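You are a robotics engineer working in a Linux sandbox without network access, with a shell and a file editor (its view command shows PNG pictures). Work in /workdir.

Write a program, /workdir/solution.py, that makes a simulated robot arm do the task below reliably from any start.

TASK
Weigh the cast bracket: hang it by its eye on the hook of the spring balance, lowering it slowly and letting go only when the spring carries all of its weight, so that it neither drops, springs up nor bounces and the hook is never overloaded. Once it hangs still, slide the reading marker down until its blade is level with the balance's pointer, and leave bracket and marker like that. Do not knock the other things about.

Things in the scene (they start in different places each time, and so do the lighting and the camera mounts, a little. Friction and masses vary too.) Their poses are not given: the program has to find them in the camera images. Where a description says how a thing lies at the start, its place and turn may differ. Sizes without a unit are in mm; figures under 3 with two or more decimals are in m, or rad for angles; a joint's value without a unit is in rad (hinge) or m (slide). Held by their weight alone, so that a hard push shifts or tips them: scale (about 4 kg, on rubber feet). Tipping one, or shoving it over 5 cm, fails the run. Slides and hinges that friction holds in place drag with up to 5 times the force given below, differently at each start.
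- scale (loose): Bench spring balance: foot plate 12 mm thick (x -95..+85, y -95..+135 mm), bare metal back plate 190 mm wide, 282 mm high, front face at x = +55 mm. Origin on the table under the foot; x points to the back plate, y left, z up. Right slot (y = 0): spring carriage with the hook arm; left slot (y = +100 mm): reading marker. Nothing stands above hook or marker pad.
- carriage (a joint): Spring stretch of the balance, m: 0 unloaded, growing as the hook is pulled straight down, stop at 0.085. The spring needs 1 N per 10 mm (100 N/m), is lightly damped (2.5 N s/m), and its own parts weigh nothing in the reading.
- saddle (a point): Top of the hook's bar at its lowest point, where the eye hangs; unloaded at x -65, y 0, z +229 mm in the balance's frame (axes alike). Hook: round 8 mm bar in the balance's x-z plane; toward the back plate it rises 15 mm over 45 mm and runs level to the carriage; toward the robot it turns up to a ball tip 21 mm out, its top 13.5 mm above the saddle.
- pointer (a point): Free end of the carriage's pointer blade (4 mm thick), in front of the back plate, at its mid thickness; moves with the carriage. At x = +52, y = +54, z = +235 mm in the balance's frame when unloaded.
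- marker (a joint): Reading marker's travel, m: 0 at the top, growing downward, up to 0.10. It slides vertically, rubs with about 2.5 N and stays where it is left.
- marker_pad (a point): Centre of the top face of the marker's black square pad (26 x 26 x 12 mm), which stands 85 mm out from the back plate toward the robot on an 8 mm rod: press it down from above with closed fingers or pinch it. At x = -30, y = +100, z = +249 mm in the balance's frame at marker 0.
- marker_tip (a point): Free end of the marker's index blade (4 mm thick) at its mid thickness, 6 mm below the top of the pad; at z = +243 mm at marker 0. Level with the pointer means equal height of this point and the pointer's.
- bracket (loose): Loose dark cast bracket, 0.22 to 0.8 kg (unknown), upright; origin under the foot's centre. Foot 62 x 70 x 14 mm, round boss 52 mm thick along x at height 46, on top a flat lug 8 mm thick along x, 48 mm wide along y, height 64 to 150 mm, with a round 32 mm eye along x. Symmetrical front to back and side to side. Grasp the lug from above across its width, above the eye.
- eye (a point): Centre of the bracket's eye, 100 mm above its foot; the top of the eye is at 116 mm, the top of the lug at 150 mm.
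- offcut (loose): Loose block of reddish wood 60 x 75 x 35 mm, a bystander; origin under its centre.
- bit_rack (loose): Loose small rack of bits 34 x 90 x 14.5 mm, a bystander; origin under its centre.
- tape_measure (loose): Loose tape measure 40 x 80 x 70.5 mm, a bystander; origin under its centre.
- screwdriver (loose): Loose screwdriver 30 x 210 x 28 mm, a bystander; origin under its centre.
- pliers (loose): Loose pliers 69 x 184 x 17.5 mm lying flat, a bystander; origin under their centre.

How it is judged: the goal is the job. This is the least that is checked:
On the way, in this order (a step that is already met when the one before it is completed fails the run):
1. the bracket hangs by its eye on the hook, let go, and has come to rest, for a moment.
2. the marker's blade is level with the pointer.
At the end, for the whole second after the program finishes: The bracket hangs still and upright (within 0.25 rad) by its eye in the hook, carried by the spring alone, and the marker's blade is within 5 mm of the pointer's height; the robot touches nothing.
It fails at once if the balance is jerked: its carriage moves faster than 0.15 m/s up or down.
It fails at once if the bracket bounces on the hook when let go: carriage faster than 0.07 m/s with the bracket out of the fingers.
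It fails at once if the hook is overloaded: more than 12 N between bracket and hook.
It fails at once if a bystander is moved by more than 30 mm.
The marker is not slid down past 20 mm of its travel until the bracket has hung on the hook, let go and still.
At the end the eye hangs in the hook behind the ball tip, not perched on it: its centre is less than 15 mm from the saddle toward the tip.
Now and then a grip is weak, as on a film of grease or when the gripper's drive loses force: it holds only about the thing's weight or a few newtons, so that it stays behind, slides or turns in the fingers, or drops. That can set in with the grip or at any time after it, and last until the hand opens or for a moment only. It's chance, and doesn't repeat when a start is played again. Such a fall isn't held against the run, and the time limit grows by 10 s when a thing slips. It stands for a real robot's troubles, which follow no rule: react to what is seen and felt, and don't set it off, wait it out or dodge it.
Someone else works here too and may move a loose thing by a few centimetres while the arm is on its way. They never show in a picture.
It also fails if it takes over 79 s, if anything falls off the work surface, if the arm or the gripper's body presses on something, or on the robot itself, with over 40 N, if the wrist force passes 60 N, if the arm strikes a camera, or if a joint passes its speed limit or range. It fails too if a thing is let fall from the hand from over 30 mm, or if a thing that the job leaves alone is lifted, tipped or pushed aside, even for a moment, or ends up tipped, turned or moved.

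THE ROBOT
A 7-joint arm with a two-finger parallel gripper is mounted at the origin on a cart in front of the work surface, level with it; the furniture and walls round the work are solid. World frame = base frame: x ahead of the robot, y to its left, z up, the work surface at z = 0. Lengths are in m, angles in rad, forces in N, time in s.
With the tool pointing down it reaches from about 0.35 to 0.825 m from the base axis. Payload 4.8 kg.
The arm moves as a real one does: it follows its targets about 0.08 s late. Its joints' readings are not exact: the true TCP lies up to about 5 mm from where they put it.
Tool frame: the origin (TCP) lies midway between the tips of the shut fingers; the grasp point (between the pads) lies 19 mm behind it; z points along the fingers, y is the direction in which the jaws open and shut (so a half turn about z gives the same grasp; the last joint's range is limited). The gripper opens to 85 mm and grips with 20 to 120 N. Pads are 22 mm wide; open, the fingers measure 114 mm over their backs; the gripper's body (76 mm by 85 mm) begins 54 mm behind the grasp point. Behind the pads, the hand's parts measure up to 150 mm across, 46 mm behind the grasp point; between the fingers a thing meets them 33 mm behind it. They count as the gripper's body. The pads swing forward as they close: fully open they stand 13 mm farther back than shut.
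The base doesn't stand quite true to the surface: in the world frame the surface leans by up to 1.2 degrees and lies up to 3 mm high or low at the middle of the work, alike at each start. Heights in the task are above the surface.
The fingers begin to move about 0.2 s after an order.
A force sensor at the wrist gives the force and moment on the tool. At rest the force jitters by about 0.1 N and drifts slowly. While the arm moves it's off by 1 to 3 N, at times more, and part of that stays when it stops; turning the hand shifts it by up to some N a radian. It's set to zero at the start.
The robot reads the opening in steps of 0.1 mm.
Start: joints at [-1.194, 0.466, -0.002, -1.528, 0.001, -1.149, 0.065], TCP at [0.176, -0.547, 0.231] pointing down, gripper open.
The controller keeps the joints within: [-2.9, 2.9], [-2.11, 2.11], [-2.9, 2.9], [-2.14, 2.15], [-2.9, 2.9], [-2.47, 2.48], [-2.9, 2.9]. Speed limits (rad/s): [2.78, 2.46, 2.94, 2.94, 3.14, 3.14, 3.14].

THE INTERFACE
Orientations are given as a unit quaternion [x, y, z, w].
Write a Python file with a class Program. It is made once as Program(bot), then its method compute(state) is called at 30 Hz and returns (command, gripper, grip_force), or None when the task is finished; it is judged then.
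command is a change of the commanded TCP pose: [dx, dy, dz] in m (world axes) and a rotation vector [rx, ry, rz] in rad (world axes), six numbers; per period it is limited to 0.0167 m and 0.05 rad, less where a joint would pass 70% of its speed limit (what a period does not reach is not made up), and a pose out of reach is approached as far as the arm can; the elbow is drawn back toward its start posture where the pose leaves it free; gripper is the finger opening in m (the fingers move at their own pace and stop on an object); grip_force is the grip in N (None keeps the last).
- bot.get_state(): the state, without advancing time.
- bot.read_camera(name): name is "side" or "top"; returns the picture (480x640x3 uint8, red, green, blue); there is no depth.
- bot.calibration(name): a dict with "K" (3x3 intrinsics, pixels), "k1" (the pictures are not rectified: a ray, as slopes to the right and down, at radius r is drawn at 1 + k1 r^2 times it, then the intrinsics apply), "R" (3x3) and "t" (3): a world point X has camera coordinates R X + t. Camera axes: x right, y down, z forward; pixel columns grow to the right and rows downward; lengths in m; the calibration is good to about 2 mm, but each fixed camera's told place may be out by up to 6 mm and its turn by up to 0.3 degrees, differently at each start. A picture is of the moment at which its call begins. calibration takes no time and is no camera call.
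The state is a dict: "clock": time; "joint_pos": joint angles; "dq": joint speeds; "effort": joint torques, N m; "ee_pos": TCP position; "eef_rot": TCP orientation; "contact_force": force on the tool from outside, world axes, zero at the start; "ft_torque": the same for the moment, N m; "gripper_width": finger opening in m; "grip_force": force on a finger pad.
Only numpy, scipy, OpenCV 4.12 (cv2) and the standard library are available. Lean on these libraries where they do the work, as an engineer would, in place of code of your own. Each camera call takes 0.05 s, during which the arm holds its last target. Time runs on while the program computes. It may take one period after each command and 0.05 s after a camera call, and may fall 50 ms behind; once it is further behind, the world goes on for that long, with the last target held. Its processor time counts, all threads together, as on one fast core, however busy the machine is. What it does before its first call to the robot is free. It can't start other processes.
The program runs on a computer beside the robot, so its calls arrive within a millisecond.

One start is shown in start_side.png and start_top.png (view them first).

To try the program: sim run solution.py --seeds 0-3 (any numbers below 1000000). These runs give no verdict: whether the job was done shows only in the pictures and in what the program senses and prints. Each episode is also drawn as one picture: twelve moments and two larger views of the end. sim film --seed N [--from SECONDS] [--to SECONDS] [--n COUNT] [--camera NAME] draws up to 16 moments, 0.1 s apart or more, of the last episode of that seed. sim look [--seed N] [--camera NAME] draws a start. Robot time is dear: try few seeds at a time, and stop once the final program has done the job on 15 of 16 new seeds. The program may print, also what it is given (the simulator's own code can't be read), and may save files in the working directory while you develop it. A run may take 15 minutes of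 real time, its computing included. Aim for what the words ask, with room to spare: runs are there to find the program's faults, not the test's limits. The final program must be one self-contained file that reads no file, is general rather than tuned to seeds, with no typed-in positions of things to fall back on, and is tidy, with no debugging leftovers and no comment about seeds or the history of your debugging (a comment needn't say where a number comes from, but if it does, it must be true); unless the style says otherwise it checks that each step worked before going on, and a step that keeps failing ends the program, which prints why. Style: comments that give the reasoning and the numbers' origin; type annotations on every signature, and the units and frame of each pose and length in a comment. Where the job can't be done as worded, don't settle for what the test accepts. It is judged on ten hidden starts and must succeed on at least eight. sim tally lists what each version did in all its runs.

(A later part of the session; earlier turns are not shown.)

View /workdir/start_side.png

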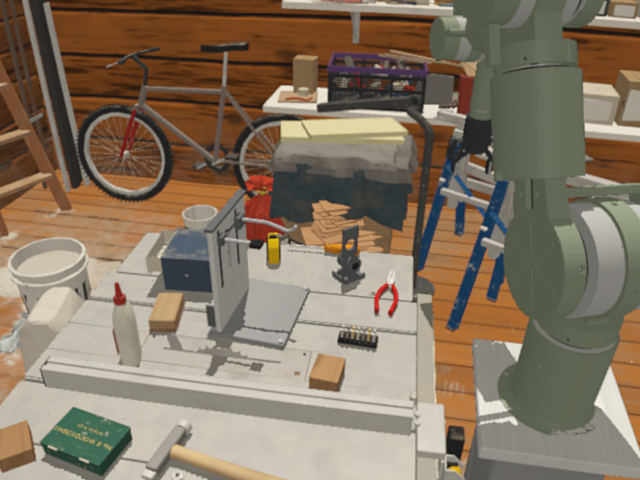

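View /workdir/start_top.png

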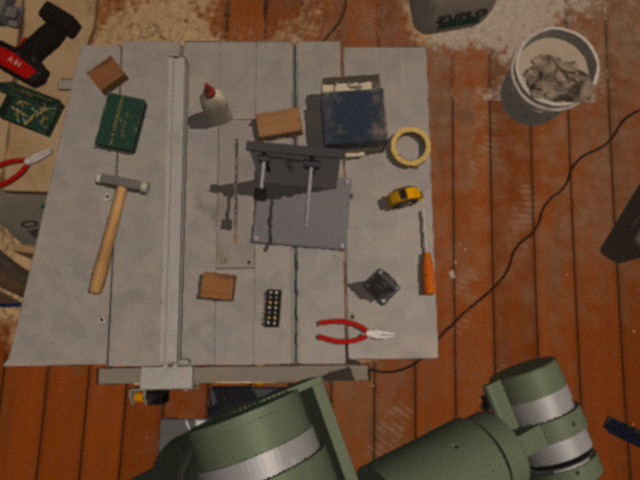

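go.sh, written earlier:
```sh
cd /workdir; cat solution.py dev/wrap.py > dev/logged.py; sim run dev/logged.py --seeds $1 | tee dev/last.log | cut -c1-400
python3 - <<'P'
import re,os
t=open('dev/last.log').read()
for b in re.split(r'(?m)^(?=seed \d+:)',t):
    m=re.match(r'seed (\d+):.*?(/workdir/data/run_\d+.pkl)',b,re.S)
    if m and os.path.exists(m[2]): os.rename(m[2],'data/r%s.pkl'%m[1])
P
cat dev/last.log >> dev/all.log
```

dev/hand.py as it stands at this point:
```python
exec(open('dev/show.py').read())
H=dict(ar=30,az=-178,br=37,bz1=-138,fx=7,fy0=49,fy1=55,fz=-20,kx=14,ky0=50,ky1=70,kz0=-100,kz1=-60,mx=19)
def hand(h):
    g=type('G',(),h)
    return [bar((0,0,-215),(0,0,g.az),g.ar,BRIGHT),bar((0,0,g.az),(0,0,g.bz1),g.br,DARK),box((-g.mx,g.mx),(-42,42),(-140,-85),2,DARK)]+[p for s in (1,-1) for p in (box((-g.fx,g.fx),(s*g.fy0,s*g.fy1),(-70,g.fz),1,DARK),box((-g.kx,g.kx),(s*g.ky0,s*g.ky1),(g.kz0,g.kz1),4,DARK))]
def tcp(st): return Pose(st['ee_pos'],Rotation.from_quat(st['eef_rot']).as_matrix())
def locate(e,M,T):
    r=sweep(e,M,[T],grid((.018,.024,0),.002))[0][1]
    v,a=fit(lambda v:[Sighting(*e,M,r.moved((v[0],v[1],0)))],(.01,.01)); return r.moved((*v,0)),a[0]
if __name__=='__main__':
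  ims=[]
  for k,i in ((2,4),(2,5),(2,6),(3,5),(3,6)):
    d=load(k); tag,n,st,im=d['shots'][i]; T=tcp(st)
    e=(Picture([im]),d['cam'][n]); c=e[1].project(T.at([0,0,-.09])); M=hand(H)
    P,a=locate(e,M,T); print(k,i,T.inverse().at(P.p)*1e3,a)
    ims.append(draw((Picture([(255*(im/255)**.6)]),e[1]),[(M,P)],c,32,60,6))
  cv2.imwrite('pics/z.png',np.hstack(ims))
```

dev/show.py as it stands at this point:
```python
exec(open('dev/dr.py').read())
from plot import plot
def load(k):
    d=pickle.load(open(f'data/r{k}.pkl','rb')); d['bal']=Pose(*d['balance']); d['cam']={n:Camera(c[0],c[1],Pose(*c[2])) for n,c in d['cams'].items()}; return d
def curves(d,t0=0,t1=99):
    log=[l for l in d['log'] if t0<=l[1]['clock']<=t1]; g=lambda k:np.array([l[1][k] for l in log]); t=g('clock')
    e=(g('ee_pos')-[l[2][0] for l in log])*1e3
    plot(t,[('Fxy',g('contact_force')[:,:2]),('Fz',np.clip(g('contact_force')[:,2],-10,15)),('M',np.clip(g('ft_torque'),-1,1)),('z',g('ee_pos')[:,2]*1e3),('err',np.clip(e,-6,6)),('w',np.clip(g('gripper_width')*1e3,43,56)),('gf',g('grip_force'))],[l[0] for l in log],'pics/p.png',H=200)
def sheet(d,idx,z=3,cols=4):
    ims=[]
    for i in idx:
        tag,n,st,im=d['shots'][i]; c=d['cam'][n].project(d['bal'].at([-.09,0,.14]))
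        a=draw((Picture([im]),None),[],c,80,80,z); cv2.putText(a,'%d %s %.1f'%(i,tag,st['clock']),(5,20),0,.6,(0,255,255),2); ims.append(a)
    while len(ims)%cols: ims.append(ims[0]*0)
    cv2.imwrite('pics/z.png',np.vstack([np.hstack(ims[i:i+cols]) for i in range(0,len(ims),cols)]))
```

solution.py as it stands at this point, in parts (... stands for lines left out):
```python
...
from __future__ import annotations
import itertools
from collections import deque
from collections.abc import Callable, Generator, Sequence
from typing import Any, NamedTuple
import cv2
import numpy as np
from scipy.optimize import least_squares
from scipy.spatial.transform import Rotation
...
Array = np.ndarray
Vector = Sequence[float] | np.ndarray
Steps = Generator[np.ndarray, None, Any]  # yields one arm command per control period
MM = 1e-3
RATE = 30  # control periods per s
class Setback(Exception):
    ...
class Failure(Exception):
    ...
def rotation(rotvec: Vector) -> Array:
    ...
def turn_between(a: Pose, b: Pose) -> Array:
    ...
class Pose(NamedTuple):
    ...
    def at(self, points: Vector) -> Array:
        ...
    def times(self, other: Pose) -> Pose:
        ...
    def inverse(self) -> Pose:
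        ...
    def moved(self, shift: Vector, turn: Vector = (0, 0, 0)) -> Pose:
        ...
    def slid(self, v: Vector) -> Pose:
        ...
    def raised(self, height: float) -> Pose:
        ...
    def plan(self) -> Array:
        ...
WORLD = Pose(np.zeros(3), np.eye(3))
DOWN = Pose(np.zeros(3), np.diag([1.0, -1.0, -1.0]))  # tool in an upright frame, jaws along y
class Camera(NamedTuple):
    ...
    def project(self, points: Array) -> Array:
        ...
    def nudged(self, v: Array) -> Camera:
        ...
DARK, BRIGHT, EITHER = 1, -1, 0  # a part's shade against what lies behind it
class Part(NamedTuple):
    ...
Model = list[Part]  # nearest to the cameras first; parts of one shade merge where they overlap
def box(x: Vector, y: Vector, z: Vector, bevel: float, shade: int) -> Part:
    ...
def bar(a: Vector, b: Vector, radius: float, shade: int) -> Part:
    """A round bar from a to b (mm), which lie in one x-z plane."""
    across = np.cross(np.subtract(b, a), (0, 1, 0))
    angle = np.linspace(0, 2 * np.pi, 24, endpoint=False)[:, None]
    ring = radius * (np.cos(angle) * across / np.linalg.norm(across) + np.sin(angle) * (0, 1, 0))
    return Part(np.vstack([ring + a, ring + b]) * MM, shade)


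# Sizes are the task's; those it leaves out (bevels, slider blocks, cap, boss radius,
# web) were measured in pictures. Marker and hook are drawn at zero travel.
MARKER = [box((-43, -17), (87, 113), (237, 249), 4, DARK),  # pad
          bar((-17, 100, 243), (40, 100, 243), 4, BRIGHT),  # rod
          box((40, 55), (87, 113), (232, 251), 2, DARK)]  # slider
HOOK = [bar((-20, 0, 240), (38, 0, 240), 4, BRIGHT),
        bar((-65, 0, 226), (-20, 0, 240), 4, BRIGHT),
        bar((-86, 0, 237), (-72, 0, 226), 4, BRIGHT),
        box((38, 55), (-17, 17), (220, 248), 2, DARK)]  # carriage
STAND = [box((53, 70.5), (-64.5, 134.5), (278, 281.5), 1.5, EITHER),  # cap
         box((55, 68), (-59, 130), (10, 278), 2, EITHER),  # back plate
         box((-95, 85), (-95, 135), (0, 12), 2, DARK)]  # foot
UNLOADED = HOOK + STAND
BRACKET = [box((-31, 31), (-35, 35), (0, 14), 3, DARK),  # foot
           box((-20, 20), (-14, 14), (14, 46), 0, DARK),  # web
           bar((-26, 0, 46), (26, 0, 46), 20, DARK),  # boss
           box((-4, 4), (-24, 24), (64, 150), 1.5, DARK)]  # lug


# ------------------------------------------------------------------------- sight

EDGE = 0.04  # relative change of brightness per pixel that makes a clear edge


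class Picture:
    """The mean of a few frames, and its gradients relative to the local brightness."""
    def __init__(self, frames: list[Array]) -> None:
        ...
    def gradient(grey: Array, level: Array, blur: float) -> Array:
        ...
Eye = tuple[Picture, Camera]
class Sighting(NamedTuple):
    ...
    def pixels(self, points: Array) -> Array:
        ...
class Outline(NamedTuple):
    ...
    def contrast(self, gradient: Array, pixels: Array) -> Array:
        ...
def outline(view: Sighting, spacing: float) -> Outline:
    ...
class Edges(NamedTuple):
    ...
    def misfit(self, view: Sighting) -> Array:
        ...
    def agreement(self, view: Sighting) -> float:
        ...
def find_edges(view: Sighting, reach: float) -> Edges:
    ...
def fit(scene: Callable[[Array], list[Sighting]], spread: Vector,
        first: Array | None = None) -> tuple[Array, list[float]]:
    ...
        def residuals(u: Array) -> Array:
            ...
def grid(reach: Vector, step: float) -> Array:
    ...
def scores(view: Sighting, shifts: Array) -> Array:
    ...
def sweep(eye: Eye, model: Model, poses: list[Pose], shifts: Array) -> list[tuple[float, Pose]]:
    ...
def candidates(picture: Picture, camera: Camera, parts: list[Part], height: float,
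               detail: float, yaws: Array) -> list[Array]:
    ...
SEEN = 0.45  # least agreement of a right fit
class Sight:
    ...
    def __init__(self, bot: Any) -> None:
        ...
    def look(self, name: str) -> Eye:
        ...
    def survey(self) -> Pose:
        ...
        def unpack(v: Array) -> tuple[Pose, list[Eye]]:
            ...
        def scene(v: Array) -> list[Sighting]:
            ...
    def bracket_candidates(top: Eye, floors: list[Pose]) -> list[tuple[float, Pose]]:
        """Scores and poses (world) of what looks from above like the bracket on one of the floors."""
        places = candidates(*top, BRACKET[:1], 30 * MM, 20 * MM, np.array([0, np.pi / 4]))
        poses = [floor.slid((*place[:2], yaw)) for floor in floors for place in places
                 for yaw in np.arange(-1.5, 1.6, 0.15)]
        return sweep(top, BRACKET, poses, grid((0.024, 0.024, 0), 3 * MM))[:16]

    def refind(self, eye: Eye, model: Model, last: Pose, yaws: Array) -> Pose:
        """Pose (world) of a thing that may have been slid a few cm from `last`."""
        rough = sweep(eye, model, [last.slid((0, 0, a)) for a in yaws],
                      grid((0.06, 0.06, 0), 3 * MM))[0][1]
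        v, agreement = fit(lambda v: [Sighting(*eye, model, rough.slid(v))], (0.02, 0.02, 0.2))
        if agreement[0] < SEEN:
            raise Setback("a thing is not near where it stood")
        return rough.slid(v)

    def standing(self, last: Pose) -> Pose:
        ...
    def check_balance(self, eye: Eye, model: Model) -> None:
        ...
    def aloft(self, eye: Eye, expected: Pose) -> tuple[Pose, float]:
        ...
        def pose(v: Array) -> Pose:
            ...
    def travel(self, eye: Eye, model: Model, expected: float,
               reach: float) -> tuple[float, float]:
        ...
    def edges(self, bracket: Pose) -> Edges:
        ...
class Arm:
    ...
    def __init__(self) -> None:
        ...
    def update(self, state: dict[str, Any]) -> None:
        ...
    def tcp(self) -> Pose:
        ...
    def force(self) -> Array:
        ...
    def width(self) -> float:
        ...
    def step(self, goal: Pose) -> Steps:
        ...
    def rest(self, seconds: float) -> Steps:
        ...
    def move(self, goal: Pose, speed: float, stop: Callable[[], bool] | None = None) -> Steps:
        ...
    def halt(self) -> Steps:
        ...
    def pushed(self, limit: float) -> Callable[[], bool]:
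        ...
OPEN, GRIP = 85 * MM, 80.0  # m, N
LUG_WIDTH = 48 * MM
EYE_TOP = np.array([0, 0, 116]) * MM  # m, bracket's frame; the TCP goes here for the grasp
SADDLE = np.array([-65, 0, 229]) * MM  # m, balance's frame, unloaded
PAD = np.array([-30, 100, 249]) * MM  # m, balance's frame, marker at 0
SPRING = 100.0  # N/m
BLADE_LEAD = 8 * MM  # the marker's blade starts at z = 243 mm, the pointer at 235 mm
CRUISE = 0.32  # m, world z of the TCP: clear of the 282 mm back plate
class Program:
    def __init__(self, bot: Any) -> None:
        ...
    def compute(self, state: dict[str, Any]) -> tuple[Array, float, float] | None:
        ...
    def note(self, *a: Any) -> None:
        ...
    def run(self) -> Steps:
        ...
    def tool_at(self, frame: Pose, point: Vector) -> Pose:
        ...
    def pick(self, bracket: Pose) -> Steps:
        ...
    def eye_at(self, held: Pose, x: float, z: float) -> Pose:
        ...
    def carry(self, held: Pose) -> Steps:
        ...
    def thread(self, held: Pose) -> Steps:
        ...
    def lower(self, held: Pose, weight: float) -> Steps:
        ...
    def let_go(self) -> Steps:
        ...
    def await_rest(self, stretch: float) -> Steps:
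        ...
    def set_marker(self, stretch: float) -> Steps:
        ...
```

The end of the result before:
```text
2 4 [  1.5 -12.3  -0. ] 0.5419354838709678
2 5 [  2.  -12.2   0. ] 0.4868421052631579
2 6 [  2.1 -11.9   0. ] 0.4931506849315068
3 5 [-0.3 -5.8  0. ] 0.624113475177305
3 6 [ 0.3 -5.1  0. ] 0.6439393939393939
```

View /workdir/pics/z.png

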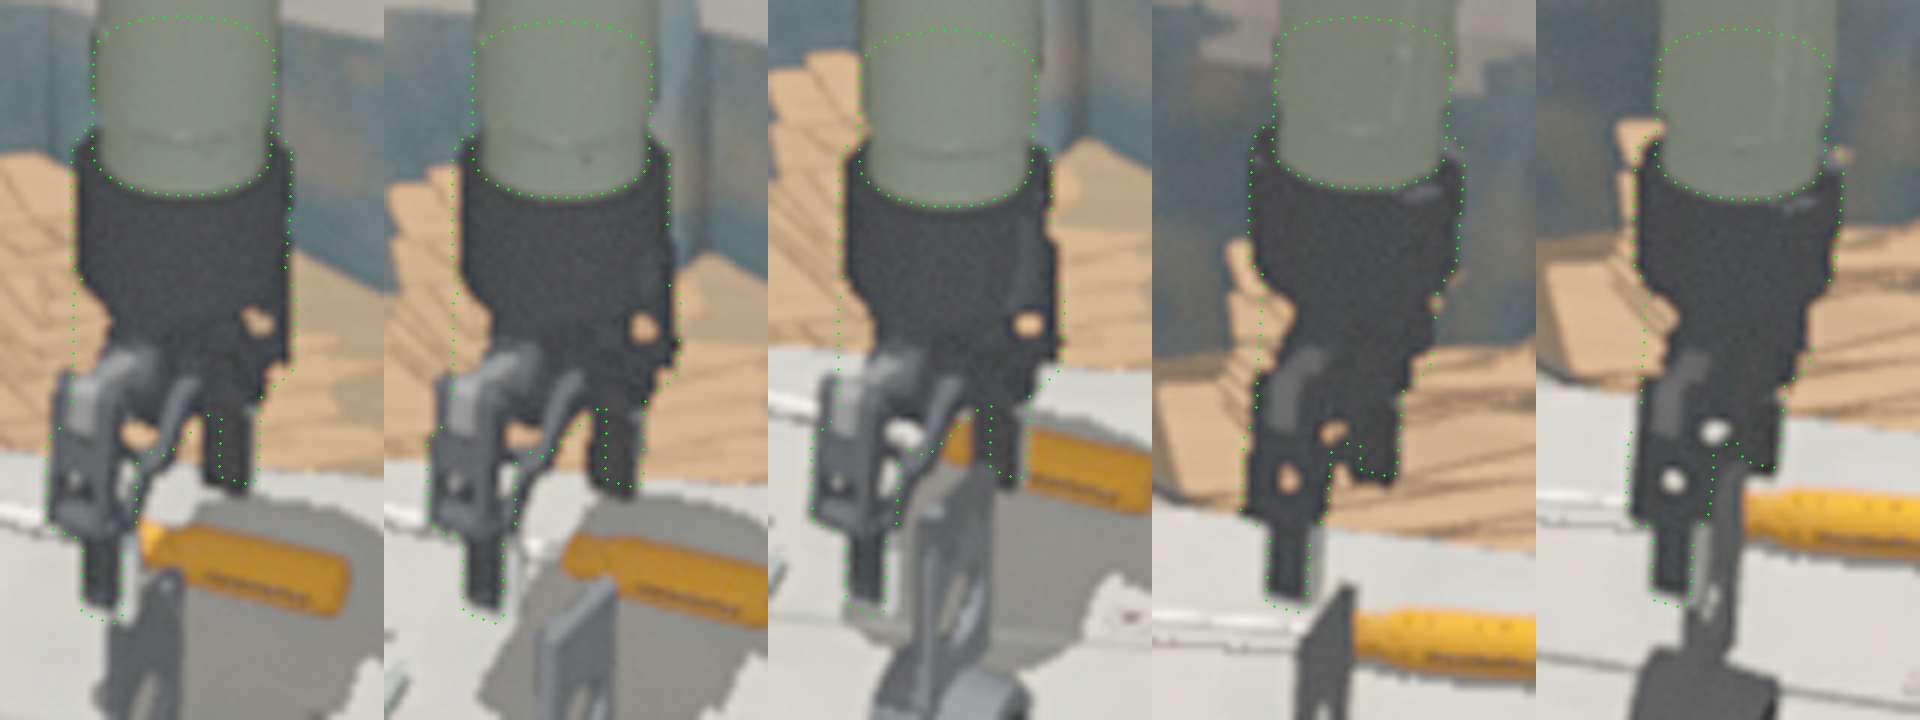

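```bash
cd /workdir; python3 - <<'E'
s=open('solution.py').read()
a=s.index("# Sizes are the task's"); b=s.index("# ------------------------------------------------------------------------- sight")
s=s[:a]+'''# Sizes are the task's; those it leaves out (bevels, sliders, cap, boss radius, web, most
# of the hand) were measured in pictures. Marker and hook are drawn at zero travel.
MARKER = [box((-43, -17), (87, 113), (237, 249), 4, DARK),  # pad
          bar((-17, 100, 243), (40, 100, 243), 4, BRIGHT),  # rod
          box((40, 55), (87, 113), (232, 251), 2, DARK)]  # slider
HOOK = [bar((-20, 0, 240), (38, 0, 240), 4, BRIGHT),
        bar((-65, 0, 226), (-20, 0, 240), 4, BRIGHT),
        bar((-86, 0, 237), (-72, 0, 226), 4, BRIGHT),
        box((38, 55), (-17, 17), (220, 248), 2, DARK)]  # carriage
STAND = [box((53, 70.5), (-64.5, 134.5), (278, 281.5), 1.5, EITHER),  # cap
         box((55, 68), (-59, 130), (10, 278), 2, EITHER),  # back plate
         box((-95, 85), (-95, 135), (0, 12), 2, DARK)]  # foot
UNLOADED = HOOK + STAND
BRACKET = [box((-31, 31), (-35, 35), (0, 14), 3, DARK),  # foot
           box((-20, 20), (-14, 14), (14, 46), 0, DARK),  # web
           bar((-26, 0, 46), (26, 0, 46), 20, DARK),  # boss
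           box((-4, 4), (-24, 24), (64, 150), 1.5, DARK)]  # lug
OPEN_HAND = [bar((0, 0, -215), (0, 0, -177.5), 30, BRIGHT),  # wrist; all in the tool frame
             bar((0, 0, -177.5), (0, 0, -138), 37, DARK),  # body
             box((-15, 15), (-42, 42), (-140, -85), 2, DARK),  # palm
             box((-14, 14), (50, 70), (-100, -60), 4, DARK),  # knuckles
             box((-14, 14), (-70, -50), (-100, -60), 4, DARK),
             box((-8, 8), (44, 53), (-70, -21), 1, DARK),  # fingers
             box((-8, 8), (-53, -44), (-70, -21), 1, DARK)]

LUG_WIDTH = 48 * MM
EYE_TOP = np.array([0, 0, 116]) * MM  # m, bracket's frame
SADDLE = np.array([-65, 0, 229]) * MM  # m, balance's frame, unloaded
PAD = np.array([-30, 100, 249]) * MM  # m, balance's frame, marker at 0
BLADE_LEAD = 8 * MM  # the marker's blade starts at z = 243 mm, the pointer at 235 mm
SPRING = 100.0  # N/m


'''+s[b:]
a=s.index("    def refind(")
s=s[:a]+'''    def standing(self, eye: Eye, last: Pose) -> Pose:
        """Pose (world) of the bracket, which may have been slid a few cm from `last`."""
        poses = [last.slid((0, 0, yaw)) for yaw in np.arange(-0.6, 0.61, 0.15)]
        rough = sweep(eye, BRACKET, poses, grid((0.06, 0.06, 0), 3 * MM))[0][1]
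        v, agreement = fit(lambda v: [Sighting(*eye, BRACKET, rough.slid(v))], (0.02, 0.02, 0.2))
        self.dbg = agreement
        if agreement[0] < SEEN:
            raise Setback("the bracket is not near where it stood")
        return rough.slid(v)

    def aloft(self, eye: Eye, expected: Pose, reach: float) -> tuple[Pose, float]:
        """Pose (world) and agreement of the bracket held or hung by its lug.

        It can turn, and slide up to `reach` (m) up or down, in its own x-z plane. A shift
        along y would look like one along z, but the jaws or the hook leave no room for it.
        """
        poses = [expected.moved(EYE_TOP, (0, a, 0)).moved(-EYE_TOP) for a in np.arange(-0.32, 0.33, 0.08)]
        rough = sweep(eye, BRACKET, poses, grid((0.012, 0, reach), 2 * MM))[0][1].moved(EYE_TOP)

        def pose(v: Array) -> Pose:
            return rough.moved((v[0], 0, v[1]), (0, v[2], v[3])).moved(-EYE_TOP)

        v, agreement = fit(lambda v: [Sighting(*eye, BRACKET, pose(v))], (0.01, 0.01, 0.1, 0.05))
        return pose(v), agreement[0]

    def hand(self, eye: Eye, tcp: Pose) -> Array:
        """Where the open hand's TCP is seen (m, world), taken to be at the height of `tcp`."""
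        rough = sweep(eye, OPEN_HAND, [tcp], grid((0.02, 0.026, 0), 2 * MM))[0][1]
        v, agreement = fit(lambda v: [Sighting(*eye, OPEN_HAND, rough.moved((*v, 0)))], (0.01, 0.01))
        self.dbg = agreement
        if agreement[0] < 0.25:  # the model is crude, and half of it has a dark background
            raise Setback("the hand is not seen where the joints put it")
        return rough.at((*v, 0))

    def confirm_balance(self, eye: Eye) -> None:
        """Raise a Setback if the balance is no longer where it was surveyed."""
        v, agreement = fit(lambda v: [Sighting(*eye, UNLOADED, self.balance.slid(v))], (0.02, 0.02, 0.2))
        self.dbg = v * 1e3, agreement[0]
        if agreement[0] < SEEN or np.linalg.norm(WORLD.slid(v).at(SADDLE) - SADDLE) > 5 * MM:
            raise Setback("the balance has been moved")

    def travel(self, eye: Eye, model: Model, expected: float, reach: float) -> tuple[float, float]:
        """Downward travel (m) of hook or marker, within `reach` (m) of `expected`, and agreement."""
        # In the arm's shadow a bare bar is darker than the table behind it.
        model = [part._replace(shade=EITHER) if part.shade == BRIGHT else part for part in model]
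        rough = sweep(eye, model, [self.balance.moved((0, 0, -expected))], grid((0, 0, reach), MM))[0][1]
        v, agreement = fit(lambda v: [Sighting(*eye, model, rough.moved((v[0], 0, v[1])))], (MM, 0.01))
        return -self.balance.inverse().at(rough.p)[2] - v[1], agreement[0]


# --------------------------------------------------------------------------- arm

OPEN = 85 * MM
GRIP = 80.0  # N; ten times the heaviest bracket's weight


class Arm:
    """Smooth moves, the gripper's orders and the wrist force."""

    def __init__(self) -> None:
        self.state: dict[str, Any] = {}
        self.target = WORLD  # commanded TCP, world; set by the first update()
        self.opening = OPEN  # m, commanded
        self.forces: deque[Array] = deque(maxlen=4)  # N, world; the last 0.13 s

    def update(self, state: dict[str, Any]) -> None:
        first, self.state = not self.state, state
        self.forces.append(np.array(state["contact_force"]))
        if first:
            self.target = self.tcp

    @property
    def tcp(self) -> Pose:
        """Measured TCP, world."""
        return Pose(np.array(self.state["ee_pos"]), Rotation.from_quat(self.state["eef_rot"]).as_matrix())

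    @property
    def force(self) -> Array:
        """Smoothed force on the tool (N, world)."""
        return np.mean(self.forces, axis=0)

    @property
    def holding(self) -> bool:
        """Whether the fingers are shut on something as wide as the lug (the pads give 2 mm)."""
        return self.opening == 0 and abs(self.state["gripper_width"] - LUG_WIDTH) < 5 * MM

    def step(self, goal: Pose) -> Steps:
        """Command `goal` (world) in one period."""
        command = np.r_[goal.p - self.target.p, turn_between(self.target, goal)]
        self.target = goal
        yield command

    def rest(self, seconds: float) -> Steps:
        """Hold still; return the mean force (N, world)."""
        forces = []
        for _ in range(max(1, round(seconds * RATE))):
            yield np.zeros(6)
            forces.append(self.forces[-1])
        return np.mean(forces, axis=0)

    def move(self, goal: Pose, speed: float, stop: Callable[[], bool] | None = None,
             via: Sequence[Array] = ()) -> Steps:
        """Go to `goal` through the points `via` (world) at a mean `speed` (m/s).

        Return False if stop() cut the move short.
        """
        start, turn = self.target, turn_between(self.target, goal)
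        points = np.array([start.p, *via, goal.p])
        run = np.r_[0, np.cumsum(np.linalg.norm(np.diff(points, axis=0), axis=1))]
        # The ramp peaks at 1.57 times the mean, so 0.8 rad/s keeps under the 1.5 rad/s allowed.
        for share in ramp(max(run[-1] / speed, np.linalg.norm(turn) / 0.8)):
            p = np.array([np.interp(share * run[-1], run, axis) for axis in points.T])
            yield from self.step(Pose(p, rotation(share * turn) @ start.R))
            if stop and stop():
                # The command runs ahead of the arm, and would press on if left there.
                yield from self.step(Pose(self.tcp.p, self.target.R))
                return False
        return True

    def rise(self, height: float, speed: float = 0.12) -> Steps:
        """Go straight up to `height` (m, world z), if below it, at a mean `speed` (m/s)."""
        if height > self.target.p[2]:
            yield from self.move(self.target.raised(height - self.target.p[2]), speed)

    def pushed(self, limit: float) -> Callable[[], bool]:
        """A test for the force having changed by over `limit` (N) from now."""
        before = self.force
        return lambda: bool(np.linalg.norm(self.force - before) > limit)


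def ramp(seconds: float) -> Array:
    """The share of a move done after each period, starting and ending at rest."""
    return (1 - np.cos(np.linspace(0, np.pi, int(max(seconds, 0.4) * RATE) + 2)[1:])) / 2


# --------------------------------------------------------------------------- job

CRUISE = 0.32  # m, world z of the TCP; clears the 282 mm back plate
TRIES = 4

# The path of the top of the eye onto the hook (m, balance's frame). It sets out with the
# foot clear of the balance's foot, passes with the ball's centre (z = 237 mm) in the middle
# of the 32 mm eye, and ends with the bar (z = 225 mm) in the middle, over the saddle.
BEFORE_HOOK = np.array([-135, 0, 252]) * MM
OVER_BALL = np.array([-86, 0, 251]) * MM
OVER_SADDLE = np.array([-65, 0, 241]) * MM
SEAT = 1 * MM  # the 8 mm lug bridges the hook's bend, and rests this far above the saddle


class Program:
    def __init__(self, bot: Any) -> None:
        self.sight, self.arm = Sight(bot), Arm()
        self.offset = np.zeros(3)  # m, world: a point as the joints give it, less as it is seen
        self.held = WORLD  # the bracket in the tool frame; set by grasp()
        self.weight = 0.0  # N; set by weigh()
        self.steps = self.run()

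    def compute(self, state: dict[str, Any]) -> tuple[Array, float, float] | None:
        self.arm.update(state)
        try:
            command = next(self.steps, None)
        except Failure as reason:
            print(f"Stopped: {reason}.")
            return None
        return None if command is None else (command, self.arm.opening, GRIP)

    def note(self, *a: Any) -> None:
        pass

    def run(self) -> Steps:
        parked = self.arm.target  # world; at its start pose the arm hides nothing
        bracket = None  # world; None while its place is unknown
        for _ in range(TRIES):
            try:
                if bracket is None:
                    yield from self.park(parked)
                    bracket = self.sight.survey()
                    self.note("survey", bracket.plan() * 1e3, self.sight.balance.plan() * 1e3, np.array(self.sight.dbg[1]) * 100)
                    self.offset = np.zeros(3)
                bracket = yield from self.grasp(bracket)
                yield from self.weigh()
                empty = yield from self.carry()
                yield from self.thread()
                yield from self.lower(empty)
                break
            except Setback as reason:
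                print(f"Starting over: {reason}.")
                self.note("setback")
                put_back = yield from self.put_back(bracket)
                if not put_back or "balance" in str(reason):
                    bracket = None
        else:
            raise Failure(f"the bracket was not hung in {TRIES} tries")
        yield from self.let_go()
        stretch = yield from self.await_rest()
        yield from self.set_marker(stretch)
        yield from self.await_rest()

    # Seen poses and the arm's poses differ by self.offset.

    def tool_at(self, frame: Pose, point: Vector) -> Pose:
        """TCP pose (world) pointing down at a point (m) of a seen, upright frame."""
        return Pose(frame.at(point) + self.offset, frame.R @ DOWN.R)

    def tool_for(self, bracket: Pose) -> Pose:
        """TCP pose (world) at which the held bracket is seen at `bracket` (world)."""
        return Pose(bracket.p + self.offset, bracket.R).times(self.held.inverse())

    def eye_at(self, point: Array) -> Pose:
        """TCP pose (world) that puts the top of the held eye at a point (m) of the balance."""
        return self.tool_for(self.sight.balance.moved(point - EYE_TOP))

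    def seen_tool(self) -> Pose:
        """The TCP as the cameras would place it (world)."""
        return Pose(self.arm.tcp.p - self.offset, self.arm.tcp.R)

    def park(self, parked: Pose) -> Steps:
        """Take the open hand out of the cameras' way, to `parked` (world)."""
        arm = self.arm
        if np.linalg.norm(arm.target.p - parked.p) > 0.01:
            yield from arm.rise(CRUISE)
            yield from arm.move(parked.raised(CRUISE - parked.p[2]), 0.25)

    def grasp(self, bracket: Pose) -> Steps:
        """Shut the fingers on the lug of the bracket last seen at `bracket`; return its pose (world)."""
        arm, sight = self.arm, self.sight
        # It may be moved until the last moment, so it is looked at from above the lug and
        # again with the fingers round it. Only the side camera sees past the arm.
        for _ in range(TRIES):
            self.note("hover")
            yield from arm.move(self.tool_at(bracket, (0, 0, 165 * MM)), 0.25)
            yield from arm.rest(0.2)
            eye = sight.look("side")
            self.offset = arm.tcp.p - sight.hand(eye, arm.tcp)
            self.note("hand", self.offset * 1e3, sight.dbg[0])
            bracket = sight.standing(eye, bracket)
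            self.note("seen", self.aim_error(bracket) * 1e3, sight.dbg[0])
            if np.any(np.abs(self.aim_error(bracket)) > (15 * MM, 10 * MM, 0.3)):
                continue
            self.note("descend")
            arrived = yield from arm.move(self.tool_at(bracket, EYE_TOP), 0.05, arm.pushed(6))
            yield from arm.rest(0.4)
            bracket = sight.standing(sight.look("side"), bracket)
            self.note("seen", self.aim_error(bracket) * 1e3, sight.dbg[0])
            # Within 5 mm along x the 8 mm lug is wholly on the 22 mm pads.
            if arrived and np.all(np.abs(self.aim_error(bracket)) < (5 * MM, 8 * MM, 0.15)):
                break
            yield from arm.move(arm.target.raised(50 * MM), 0.08)
        else:
            raise Setback("the fingers do not get round the lug")
        self.unladen = yield from arm.rest(0.6)
        self.note("close")
        arm.opening = 0.0
        yield from arm.rest(0.9)
        if not arm.holding:
            raise Setback("the fingers did not shut on the lug's width")
        # The jaws have centred the lug. That tells how far along the camera's line of sight
        # the hand is, which its picture could not.
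        eye = sight.look("side")
        bracket = sight.standing(eye, bracket)
        self.note("closed", bracket.inverse().at(self.seen_tool().p) * 1e3, sight.dbg[0])
        jaw, ray = bracket.R[:, 1], arm.tcp.p - eye[1].pose.p
        self.offset += ray * (jaw @ (self.seen_tool().p - bracket.at(EYE_TOP))) / (jaw @ ray)
        self.held = Pose(self.seen_tool().inverse().at(bracket.at(EYE_TOP)), DOWN.R).moved(-EYE_TOP)
        return bracket

    def aim_error(self, bracket: Pose) -> Array:
        """The hand's (x m, y m, yaw rad) in the frame of the bracket seen at `bracket` (world)."""
        return bracket.inverse().times(self.seen_tool()).plan()

    def confirm_hold(self, eye: Eye) -> None:
        """Update the bracket's place in the hand; raise a Setback if it has slid or turned."""
        tool = self.seen_tool()
        expected = tool.times(self.held)
        seen, agreement = self.sight.aloft(eye, expected, 30 * MM)
        shift = seen.at(EYE_TOP) - expected.at(EYE_TOP)
        self.note("aloft", shift * 1e3, turn_between(expected, seen) * 1e3, agreement)
        if not self.arm.holding or agreement < SEEN:
            raise Setback("the bracket is not in the hand")
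        if np.linalg.norm(shift) > 6 * MM or np.linalg.norm(turn_between(expected, seen)[:2]) > 0.12:
            raise Setback("the bracket slipped in the fingers")
        self.held = Pose(self.held.p + shift @ tool.R, self.held.R)

    def weigh(self) -> Steps:
        """Lift the bracket just clear and weigh it, before travel and turns shift the sensor's zero."""
        arm = self.arm
        self.note("lift")
        yield from arm.move(arm.target.raised(14 * MM), 0.02)
        yield from arm.rest(0.3)
        self.weight = (self.unladen - (yield from arm.rest(0.7)))[2]
        self.note("weight", self.weight)
        # A lug that slides in the fingers pulls on them too, so the lift must also be seen.
        self.confirm_hold(self.sight.look("side"))
        if not 1.6 < self.weight < 8.5:  # 0.22 to 0.8 kg, and the sensor's error
            raise Setback(f"{self.weight:.1f} N is not the bracket's weight")

    def carry(self) -> Steps:
        """Bring the eye before the hook; return the force (N, world) an empty hand would read there."""
        arm = self.arm
        self.note("carry")
        squeeze = arm.state["grip_force"]  # N; it falls as the lug slides off the pads
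        goal = self.eye_at(BEFORE_HOOK)
        for pose in (arm.target.raised(goal.p[2] - arm.target.p[2]), goal):
            if not (yield from arm.move(pose, 0.12, lambda: arm.state["grip_force"] < 0.9 * squeeze)):
                raise Setback("the grip gave way")
        yield from arm.rest(0.3)
        laden = yield from arm.rest(0.3)
        self.note("stage")
        eye = self.sight.look("side")
        self.confirm_hold(eye)
        self.sight.confirm_balance(eye)
        self.note("balance", *self.sight.dbg)
        return laden + (0, 0, self.weight)

    def thread(self) -> Steps:
        """Pass the eye over the ball to above the saddle, touching nothing."""
        arm = self.arm
        self.note("thread")
        bump = arm.pushed(3)
        if not (yield from arm.move(self.eye_at(OVER_SADDLE), 0.028, lambda: bump() or not arm.holding,
                                    [self.eye_at(OVER_BALL).p])):
            raise Setback("the bracket bumped or slipped at the hook")

    def lower(self, empty: Array) -> Steps:
        """Lower the bracket until the wrist reads `empty` (N, world): the spring has all of it."""
        arm, sight = self.arm, self.sight
        yield from arm.rest(0.2)
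        fresh = (yield from arm.rest(0.5)) + (0, 0, self.weight)
        self.note("tare", (fresh - empty) * 10)
        if np.linalg.norm(fresh - empty) < 1:  # else it already leans on the hook
            empty = fresh
        sight.confirm_balance(sight.look("side"))
        self.note("lower", *sight.dbg)
        distance = OVER_SADDLE[2] - SADDLE[2] - SEAT + self.weight / SPRING  # m, down
        for _ in range(TRIES):
            # At 0.02 m/s the carriage stays far below the 0.15 m/s of a jerk.
            for share in np.diff(ramp(abs(distance) / 0.02), prepend=0):
                load = arm.force - empty
                if distance > 0 and load[2] > 1:
                    break
                # Yielding to side forces lets the eye find the bottom of the hook.
                give = np.sign(load) * np.clip(np.abs(load) - 0.5, 0, 4) * (1, 1, 0) * 0.8 * MM / RATE
                yield from arm.step(Pose(arm.target.p + give - sight.balance.R[:, 2] * share * distance,
                                         arm.target.R))
            yield from arm.rest(0.2)
            load = (yield from arm.rest(0.6)) - empty
            distance = -load[2] / SPRING
            self.note("relief", load * 10, sight.balance.inverse().at(self.seen_tool().times(self.held).at(EYE_TOP)) * 1e3)
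            # Even let go at once, the lightest bracket would then reach only 0.04 m/s.
            if abs(distance) < 2 * MM:
                return
            if distance > 15 * MM:
                break
        raise Setback("the spring does not take the weight")

    def put_back(self, place: Pose | None) -> Steps:
        """Free the hand; a bracket still in it is stood at `place` (world). Return whether one was."""
        arm = self.arm
        yield from arm.rest(0.1)
        if arm.holding and place is not None:
            if self.sight.balance.inverse().at(self.seen_tool().p)[0] > BEFORE_HOOK[0] + 10 * MM and arm.target.p[2] > self.tool_for(place).p[2] + 0.025 and abs(self.sight.balance.inverse().at(self.seen_tool().p)[1]) < 0.02:
                yield from self.unthread()
            down = self.tool_for(place)
            above = down.raised(max(arm.target.p[2] - down.p[2], 0))
            if np.linalg.norm(above.p - arm.target.p) > 10 * MM:
                yield from arm.move(above, 0.12)
            # It may have slid down by all of the 34 mm that the pads overlap the lug.
            if arm.target.p[2] > down.p[2] + 38 * MM:
                yield from arm.move(down.raised(38 * MM), 0.1)
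            before = arm.force[2]
            yield from arm.move(down, 0.025, lambda: arm.force[2] > before + self.weight + 2)
            yield from arm.rest(0.2)
        stood = arm.holding
        arm.opening = OPEN
        yield from arm.rest(0.7)
        yield from arm.move(arm.target.raised(50 * MM), 0.08)
        return stood

    def unthread(self) -> Steps:
        """Back the held bracket off the hook the way it came."""
        arm = self.arm
        x = self.sight.balance.inverse().at(self.seen_tool().times(self.held).at(EYE_TOP))[0]
        via = [self.eye_at(point).p for point in (OVER_SADDLE, OVER_BALL) if point[0] < x + 5 * MM]
        if not (yield from arm.move(self.eye_at(BEFORE_HOOK), 0.028, arm.pushed(self.weight + 2), via)):
            raise Failure("the bracket is caught on the hook")

    def let_go(self) -> Steps:
        """Open so slowly that the pads brake any last settling, then leave straight up."""
        arm = self.arm
        self.note("let go")
        width = arm.state["gripper_width"]
        for opening in np.linspace(width, width + 7 * MM, 50):
            arm.opening = opening
            yield from arm.rest(1 / RATE)
        arm.opening = 75 * MM
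        yield from arm.rest(0.5)
        self.note("away")
        yield from arm.rise(CRUISE, 0.1)

    def await_rest(self) -> Steps:
        """Check that the bracket hangs in the hook and wait until it is still; return the stretch (m)."""
        sight = self.sight
        eye = sight.look("side")
        expected = self.weight / SPRING
        hanging, agreement = sight.aloft(eye, sight.balance.moved(SADDLE - EYE_TOP - (0, 0, expected)), 16 * MM)
        seat = sight.balance.inverse().at(hanging.at(EYE_TOP)) - SADDLE  # m, balance's axes
        self.note("hanging", seat * 1e3, turn_between(sight.balance, hanging) * 1e3, agreement, sight.travel(eye, HOOK, expected, 8 * MM))
        if agreement < SEEN or seat[0] < -12 * MM:
            raise Failure("the bracket is not seen hanging in the hook")
        for _ in range(20):
            # Six pictures span about 0.5 s, which is one swing or bounce.
            edges = []
            for _ in range(6):
                edges.append(find_edges(Sighting(*sight.look("side"), BRACKET, hanging), 3))
                yield from self.arm.rest(1 / RATE)
            clear = np.min([e.weight for e in edges], axis=0) > 0.7
            sway = np.percentile(np.ptp([e.offset[clear] for e in edges], axis=0), 75) if clear.any() else np.inf
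            self.note("sway", sway)
            if sway < 0.2:  # pixels; 0.4 mm from end to end
                return SEAT - seat[2]
        raise Failure("the bracket does not come to rest")

    def set_marker(self, stretch: float) -> Steps:
        """Press the marker down to the pointer of a spring stretched by `stretch` (m)."""
        arm, sight = self.arm, self.sight
        self.note("marker")
        arm.opening = 0.0
        yield from arm.move(self.tool_at(sight.balance, PAD + (0, 0, 50 * MM)), 0.12)
        travel, depth = 0.0, stretch + BLADE_LEAD - 10 * MM
        for _ in range(TRIES):
            yield from arm.move(self.tool_at(sight.balance, PAD + (0, 0, 10 * MM - travel)), 0.1)
            self.note("press")
            yield from arm.move(self.tool_at(sight.balance, PAD - (0, 0, depth)), 0.025, arm.pushed(22))
            reached = -np.inf
            for _ in range(9):
                yield from arm.rest(1 / RATE)
                reached = max(reached, PAD[2] - sight.balance.inverse().at(self.seen_tool().p)[2])
            self.note("pressed", depth, reached)
            yield from arm.move(self.tool_at(sight.balance, PAD + (0, 0, 80 * MM - depth)), 0.1)
            eye = sight.look("side")
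            travel, marker_seen = sight.travel(eye, MARKER, reached, 14 * MM)
            hook, hook_seen = sight.travel(eye, HOOK, stretch, 8 * MM)
            short = stretch + BLADE_LEAD - travel
            self.note("read", travel, marker_seen, hook, hook_seen, short)
            if short < 1.5 * MM:
                return
            depth = reached + short
'''
open('solution.py','w').write(s)
E
bash dev/go.sh 4-7
```

```text
seed 4: ran (48.23 s, 0.44 s of it while the program computed)
  peaks (forces smoothed over 0.04 s; joint_speed as a share of its limit): {'wrist_N': 22.41, 'joint_speed': 0.21}
  printed:
    /workdir/data/run_1799218888509828984.pkl
    0.0 survey [ 461.2 -237.4 -279.8] [ 690.5 -162.1 -171.2] [77.7 81.1 92.9 97.8]
    2.6 hand [ 0.6 -8.3 -0. ] 0.5180
    2.6 seen [-3.2  6.8 -5.8] 0.9881
    4.0 seen [-3.5  0.6  8.3] 0.8452
    5.6 closed [  0.    1.7 117.1] 0.7976
    7.4 weight 7.5695
    7.4 aloft [-0.1  0.   0.4] [2.6 7.5 8.6] 0.7952
    10.2 aloft [-6.2  1.1  0.2] [-11.2 -61.2  22.8] 0.7158
    Starting over: the bracket slipped in the fingers.
    16.3 hand [ 0.7 -9.7 -0.1] 0.5396
    16.3 seen [ 0.   1.6 -2.3] 0.9881
    17.8 seen [-0.4 -0.5  1.1] 0.8571
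    19.3 closed [ -0.5   2.8 116.5] 0.7647
    21.1 weight 7.8627
    21.1 aloft [ 0.  -0.   0.5] [ 2.7  7.4 12.1] 0.7738
    24.0 aloft [-5.7  1.   0. ] [ -9.8 -53.6  20.8] 0.6632
    24.0 balance [0.1 0.1 4.7] 0.7641
    27.5 tare [-2.5  3.5  0.5]
    27.5 lower [ 0.4 -0.1  4.6] 0.7560
    32.9 relief [-13.1   1.3  -1.3] [-65.7  -0.9 152. ]
    36.7 hanging [ -0.3  -0.  -75.7] [-0.6 -4.4  9.8] 0.8824 (0.0831, 0.3766)
    37.3 sway 0.0383
    42.3 pressed 0.0747 0.0740
    43.1 read 0.0673 0.8983 0.0760 0.7564 0.0174
    45.5 pressed 0.0915 0.0911
    46.3 read 0.0844 0.8983 0.0755 0.7436 0.0004
    46.3 hanging [ -0.4  -0.  -76.1] [-1.  -7.  11.6] 0.8837 (0.0755, 0.7308)
    46.9 sway 0.0353
seed 5: ran (34.0 s, 0.43 s of it while the program computed)
  peaks (forces smoothed over 0.04 s; joint_speed as a share of its limit): {'wrist_N': 20.28, 'joint_speed': 0.44}
  printed:
    /workdir/data/run_1799218888444648697.pkl
    0.0 survey [ 525.6  -50.  -696. ] [ 687.6 -134.6  -84.5] [78.  84.  83.7 98. ]
    3.3 hand [ 1.3 -6.5 -0. ] 0.4511
    3.3 seen [ -3.8   2.4 -18.3] 0.9239
    4.8 seen [-2.2 -2.  -7.1] 0.9348
    6.3 closed [  0.4   0.7 117.2] 0.7826
    8.1 weight 7.3196
    8.1 aloft [-0.6  0.5  0.3] [-3.7 -4.6  0.4] 0.8065
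    10.5 aloft [ 0.5 -0.   1.4] [ -0.9  -2.2 -15. ] 0.7216
    10.5 balance [ 0.2 -0.2  3.7] 0.8031
    13.8 tare [ 0.3 -3.2  0.5]
    13.8 lower [0.1 0.2 2.5] 0.7746
    18.9 relief [ 3.2 -4.1  1.3] [-65.2  -0.7 157.5]
    22.7 hanging [ -0.3   0.  -72. ] [ 0.4  5.  -2.4] 0.9101 (0.0745, 0.5488)
    23.3 sway 0.0301
    28.2 pressed 0.0710 0.0704
    29.0 read 0.0649 0.7656 0.0731 0.6707 0.0161
    31.3 pressed 0.0865 0.0858
    32.1 read 0.0804 0.8525 0.0720 0.5366 0.0006
    32.1 hanging [ -0.3   0.  -72. ] [ 0.4  4.7 -4.4] 0.8539 (0.0721, 0.5366)
    32.7 sway 0.0197
seed 6: ran (34.31 s, 0.41 s of it while the program computed)
  peaks (forces smoothed over 0.04 s; joint_speed as a share of its limit): {'wrist_N': 20.75, 'joint_speed': 0.24}
  printed:
    /workdir/data/run_1799218888440810691.pkl
    0.0 survey [481.9 -78.5 -89.9] [660.2 -92.4 -48. ] [83.6 87.8 95.6 97.7]
    3.1 hand [ 0.2 -8.4  0. ] 0.6284
    3.1 seen [ -0.3   5.2 -15.2] 0.9222
    4.5 seen [-3.5 -0.1  3. ] 0.8333
    6.1 closed [  0.  -1. 117.] 0.7889
    7.9 weight 6.8200
    7.9 aloft [-0.5  0.   0.4] [-0.2 -2.3 -7.3] 0.7935
    10.0 aloft [-1.5  0.1 -0.8] [  0.5  34.7 -26.2] 0.7576
    10.0 balance [0. 0. 1.] 0.8385
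    13.4 tare [ 0.4 -3.1 -2.7]
    13.4 lower [0.1 0.1 1.2] 0.8308
    18.2 relief [ -4.  -10.2   2.3] [-64.9  -0.8 162.5]
    19.4 relief [40.3 -1.5  1.4] [-66.2  -0.8 163.9]
    23.1 hanging [ -0.8   0.  -68.4] [  0.6  19.8 -30.1] 0.9355 (0.0687, 0.4941)
    23.7 sway 0.0253
    28.4 pressed 0.0674 0.0668
    29.2 read 0.0608 0.9077 0.0716 0.5412 0.0166
    31.6 pressed 0.0834 0.0826
    32.4 read 0.0769 0.9219 0.0675 0.7882 0.0005
    32.4 hanging [ -0.8   0.  -68.3] [  0.7  21.1 -30.1] 0.9355 (0.0671, 0.7765)
    33.0 sway 0.0214
seed 7: ran (32.52 s, 0.42 s of it while the program computed)
  peaks (forces smoothed over 0.04 s; joint_speed as a share of its limit): {'wrist_N': 17.77, 'joint_speed': 0.34}
  printed:
    /workdir/data/run_1799218888441467892.pkl
    0.0 survey [ 510.8 -205.7  640.7] [ 660.6  -45.  -104. ] [ 70.2  76.9  96.5 100. ]
    3.2 hand [-1.1 -9.1  0. ] 0.5232
    3.2 seen [ 4.5  5.2 23.1] 0.9770
    4.7 seen [-2.2  2.1 19.1] 0.8851
    6.2 closed [  0.6   1.1 117.1] 0.7816
    8.0 weight 5.1500
    8.0 aloft [ 0.4  0.3 -0.1] [-2.3  2.7  8.1] 0.7931
    11.2 aloft [-1.5  0.2 -0.2] [ 4.3  8.2 72.4] 0.7573
    11.2 balance [ 0.1 -0.1  4.4] 0.7024
    14.6 tare [-2.8 -4.   1. ]
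    14.6 lower [0.1 0.4 1.8] 0.7007
    18.6 relief [ 5.6 -9.8 -0.5] [-64.3  -0.6 179.2]
    22.1 hanging [  0.6   0.  -50.3] [ 1.6 10.  62.1] 0.9010 (0.0512, 0.5889)
    22.6 sway 0.0687
    26.7 pressed 0.0493 0.0489
    27.5 read 0.0433 0.7971 0.0523 0.5444 0.0160
    29.8 pressed 0.0649 0.0645
    30.6 read 0.0590 0.7971 0.0524 0.6111 0.0003
    30.6 hanging [  0.5   0.  -50. ] [ 1.8 11.7 57.8] 0.9406 (0.0519, 0.5444)
    31.2 sway 0.0262
seed 4 drawn, picture: /workdir/pics/film_21_4.png
seed 5 drawn, picture: /workdir/pics/film_21_5.png
seed 6 drawn, picture: /workdir/pics/film_21_6.png
seed 7 drawn, picture: /workdir/pics/film_21_7.png
4 run
```

```bash
cd /workdir; cat > dev/t4.py <<'E'
exec(open('dev/show.py').read())
def mk(d):
    s=Sight.__new__(Sight); s.balance=d['bal']; s.cameras=d['cam']; return s
def eye(d,i): return (Picture([d['shots'][i][3]]),d['cam'][d['shots'][i][1]])
def tcp(st): return Pose(st['ee_pos'],Rotation.from_quat(st['eef_rot']).as_matrix())
if __name__=='__main__':
  rows=[]
  for k in (3,4,5,6,7):
    d=load(k); s=mk(d); m0=s.travel(eye(d,0),MARKER,.005,.01)
    L=[l[1] for l in d['log'] if l[0] in('press','pressed')]; z=np.array([s.balance.inverse().at(l['ee_pos']) for l in L])*1e3; f=np.array([l['contact_force'][2] for l in L]); f-=f[:5].mean()
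    i=np.argmax(f>1.8); print(k,'m0',m0,'contact',z[i-1],z[i],'lowest',z[:,2].min(),'F',np.median(f[i:i+30]),'surf',d['bal'].p[2])
    i=[i for i,x in enumerate(d['shots']) if x[0]=='pressed'][-1]; e=eye(d,i); W={3:.063,4:.076,5:.073,6:.069,7:.051}[k]
    m=s.travel(e,MARKER,W+.008,.014)[0]; h=s.travel(e,HOOK,W,.008)[0]; print('   ',m,h)
    j=[i for i,x in enumerate(d['shots']) if x[0]=='stage'][0]
    T=tcp(d['shots'][i][2])
    rows.append(np.vstack([draw(e,[(MARKER,s.balance.moved((0,0,-m))),(HOOK,s.balance.moved((0,0,-h)))],e[1].project(s.balance.at([-.02,.05,.19])),48,58,4),draw(eye(d,j),[],e[1].project(s.balance.at([-.11,0,.22])),48,58,4)]))
  cv2.imwrite('pics/z.png',np.hstack(rows))
E
python3 dev/t4.py
```

View /workdir/pics/z.png

```text
3 m0 (np.float64(0.006069724209985234), 0.7910447761194029) contact [-30.5  95.3 240. ] [-30.6  95.3 238.4] lowest 177.23611275956227 F 4.437966467581688 surf 0.003858700922931918
    0.06674421001215869 0.06680865936851758
4 m0 (np.float64(0.007274134373329418), 0.8360655737704918) contact [-28.1  93.1 254.8] [-28.1  93.1 254. ] lowest 159.87124934193676 F 4.2880625578510285 surf 0.0011655908428598006
    0.08433309637573279 0.07552061427295839
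5 m0 (np.float64(0.009243848339447622), 0.8615384615384616) contact [-27.1  94.  257.8] [-26.8  94.1 257.8] lowest 164.0430091858833 F 1.4832934915171063 surf 0.0017292111077710926
    0.08039645793305022 0.07196746972031542
6 m0 (np.float64(0.009322608769999133), 0.9242424242424242) contact [-29.1  90.2 234.4] [-29.1  90.2 233.2] lowest 165.69241203090002 F 9.979202096496099 surf 0.004274696499944476
    0.07694346520612497 0.06752801960775502
7 m0 (np.float64(0.004385612927471089), 0.8285714285714286) contact [-30.2  91.6 241.2] [-30.3  91.6 239.7] lowest 185.30298569683674 F 7.490125455336036 surf 0.003337969596014884
    0.058982919032005365 0.05229866984078145
```

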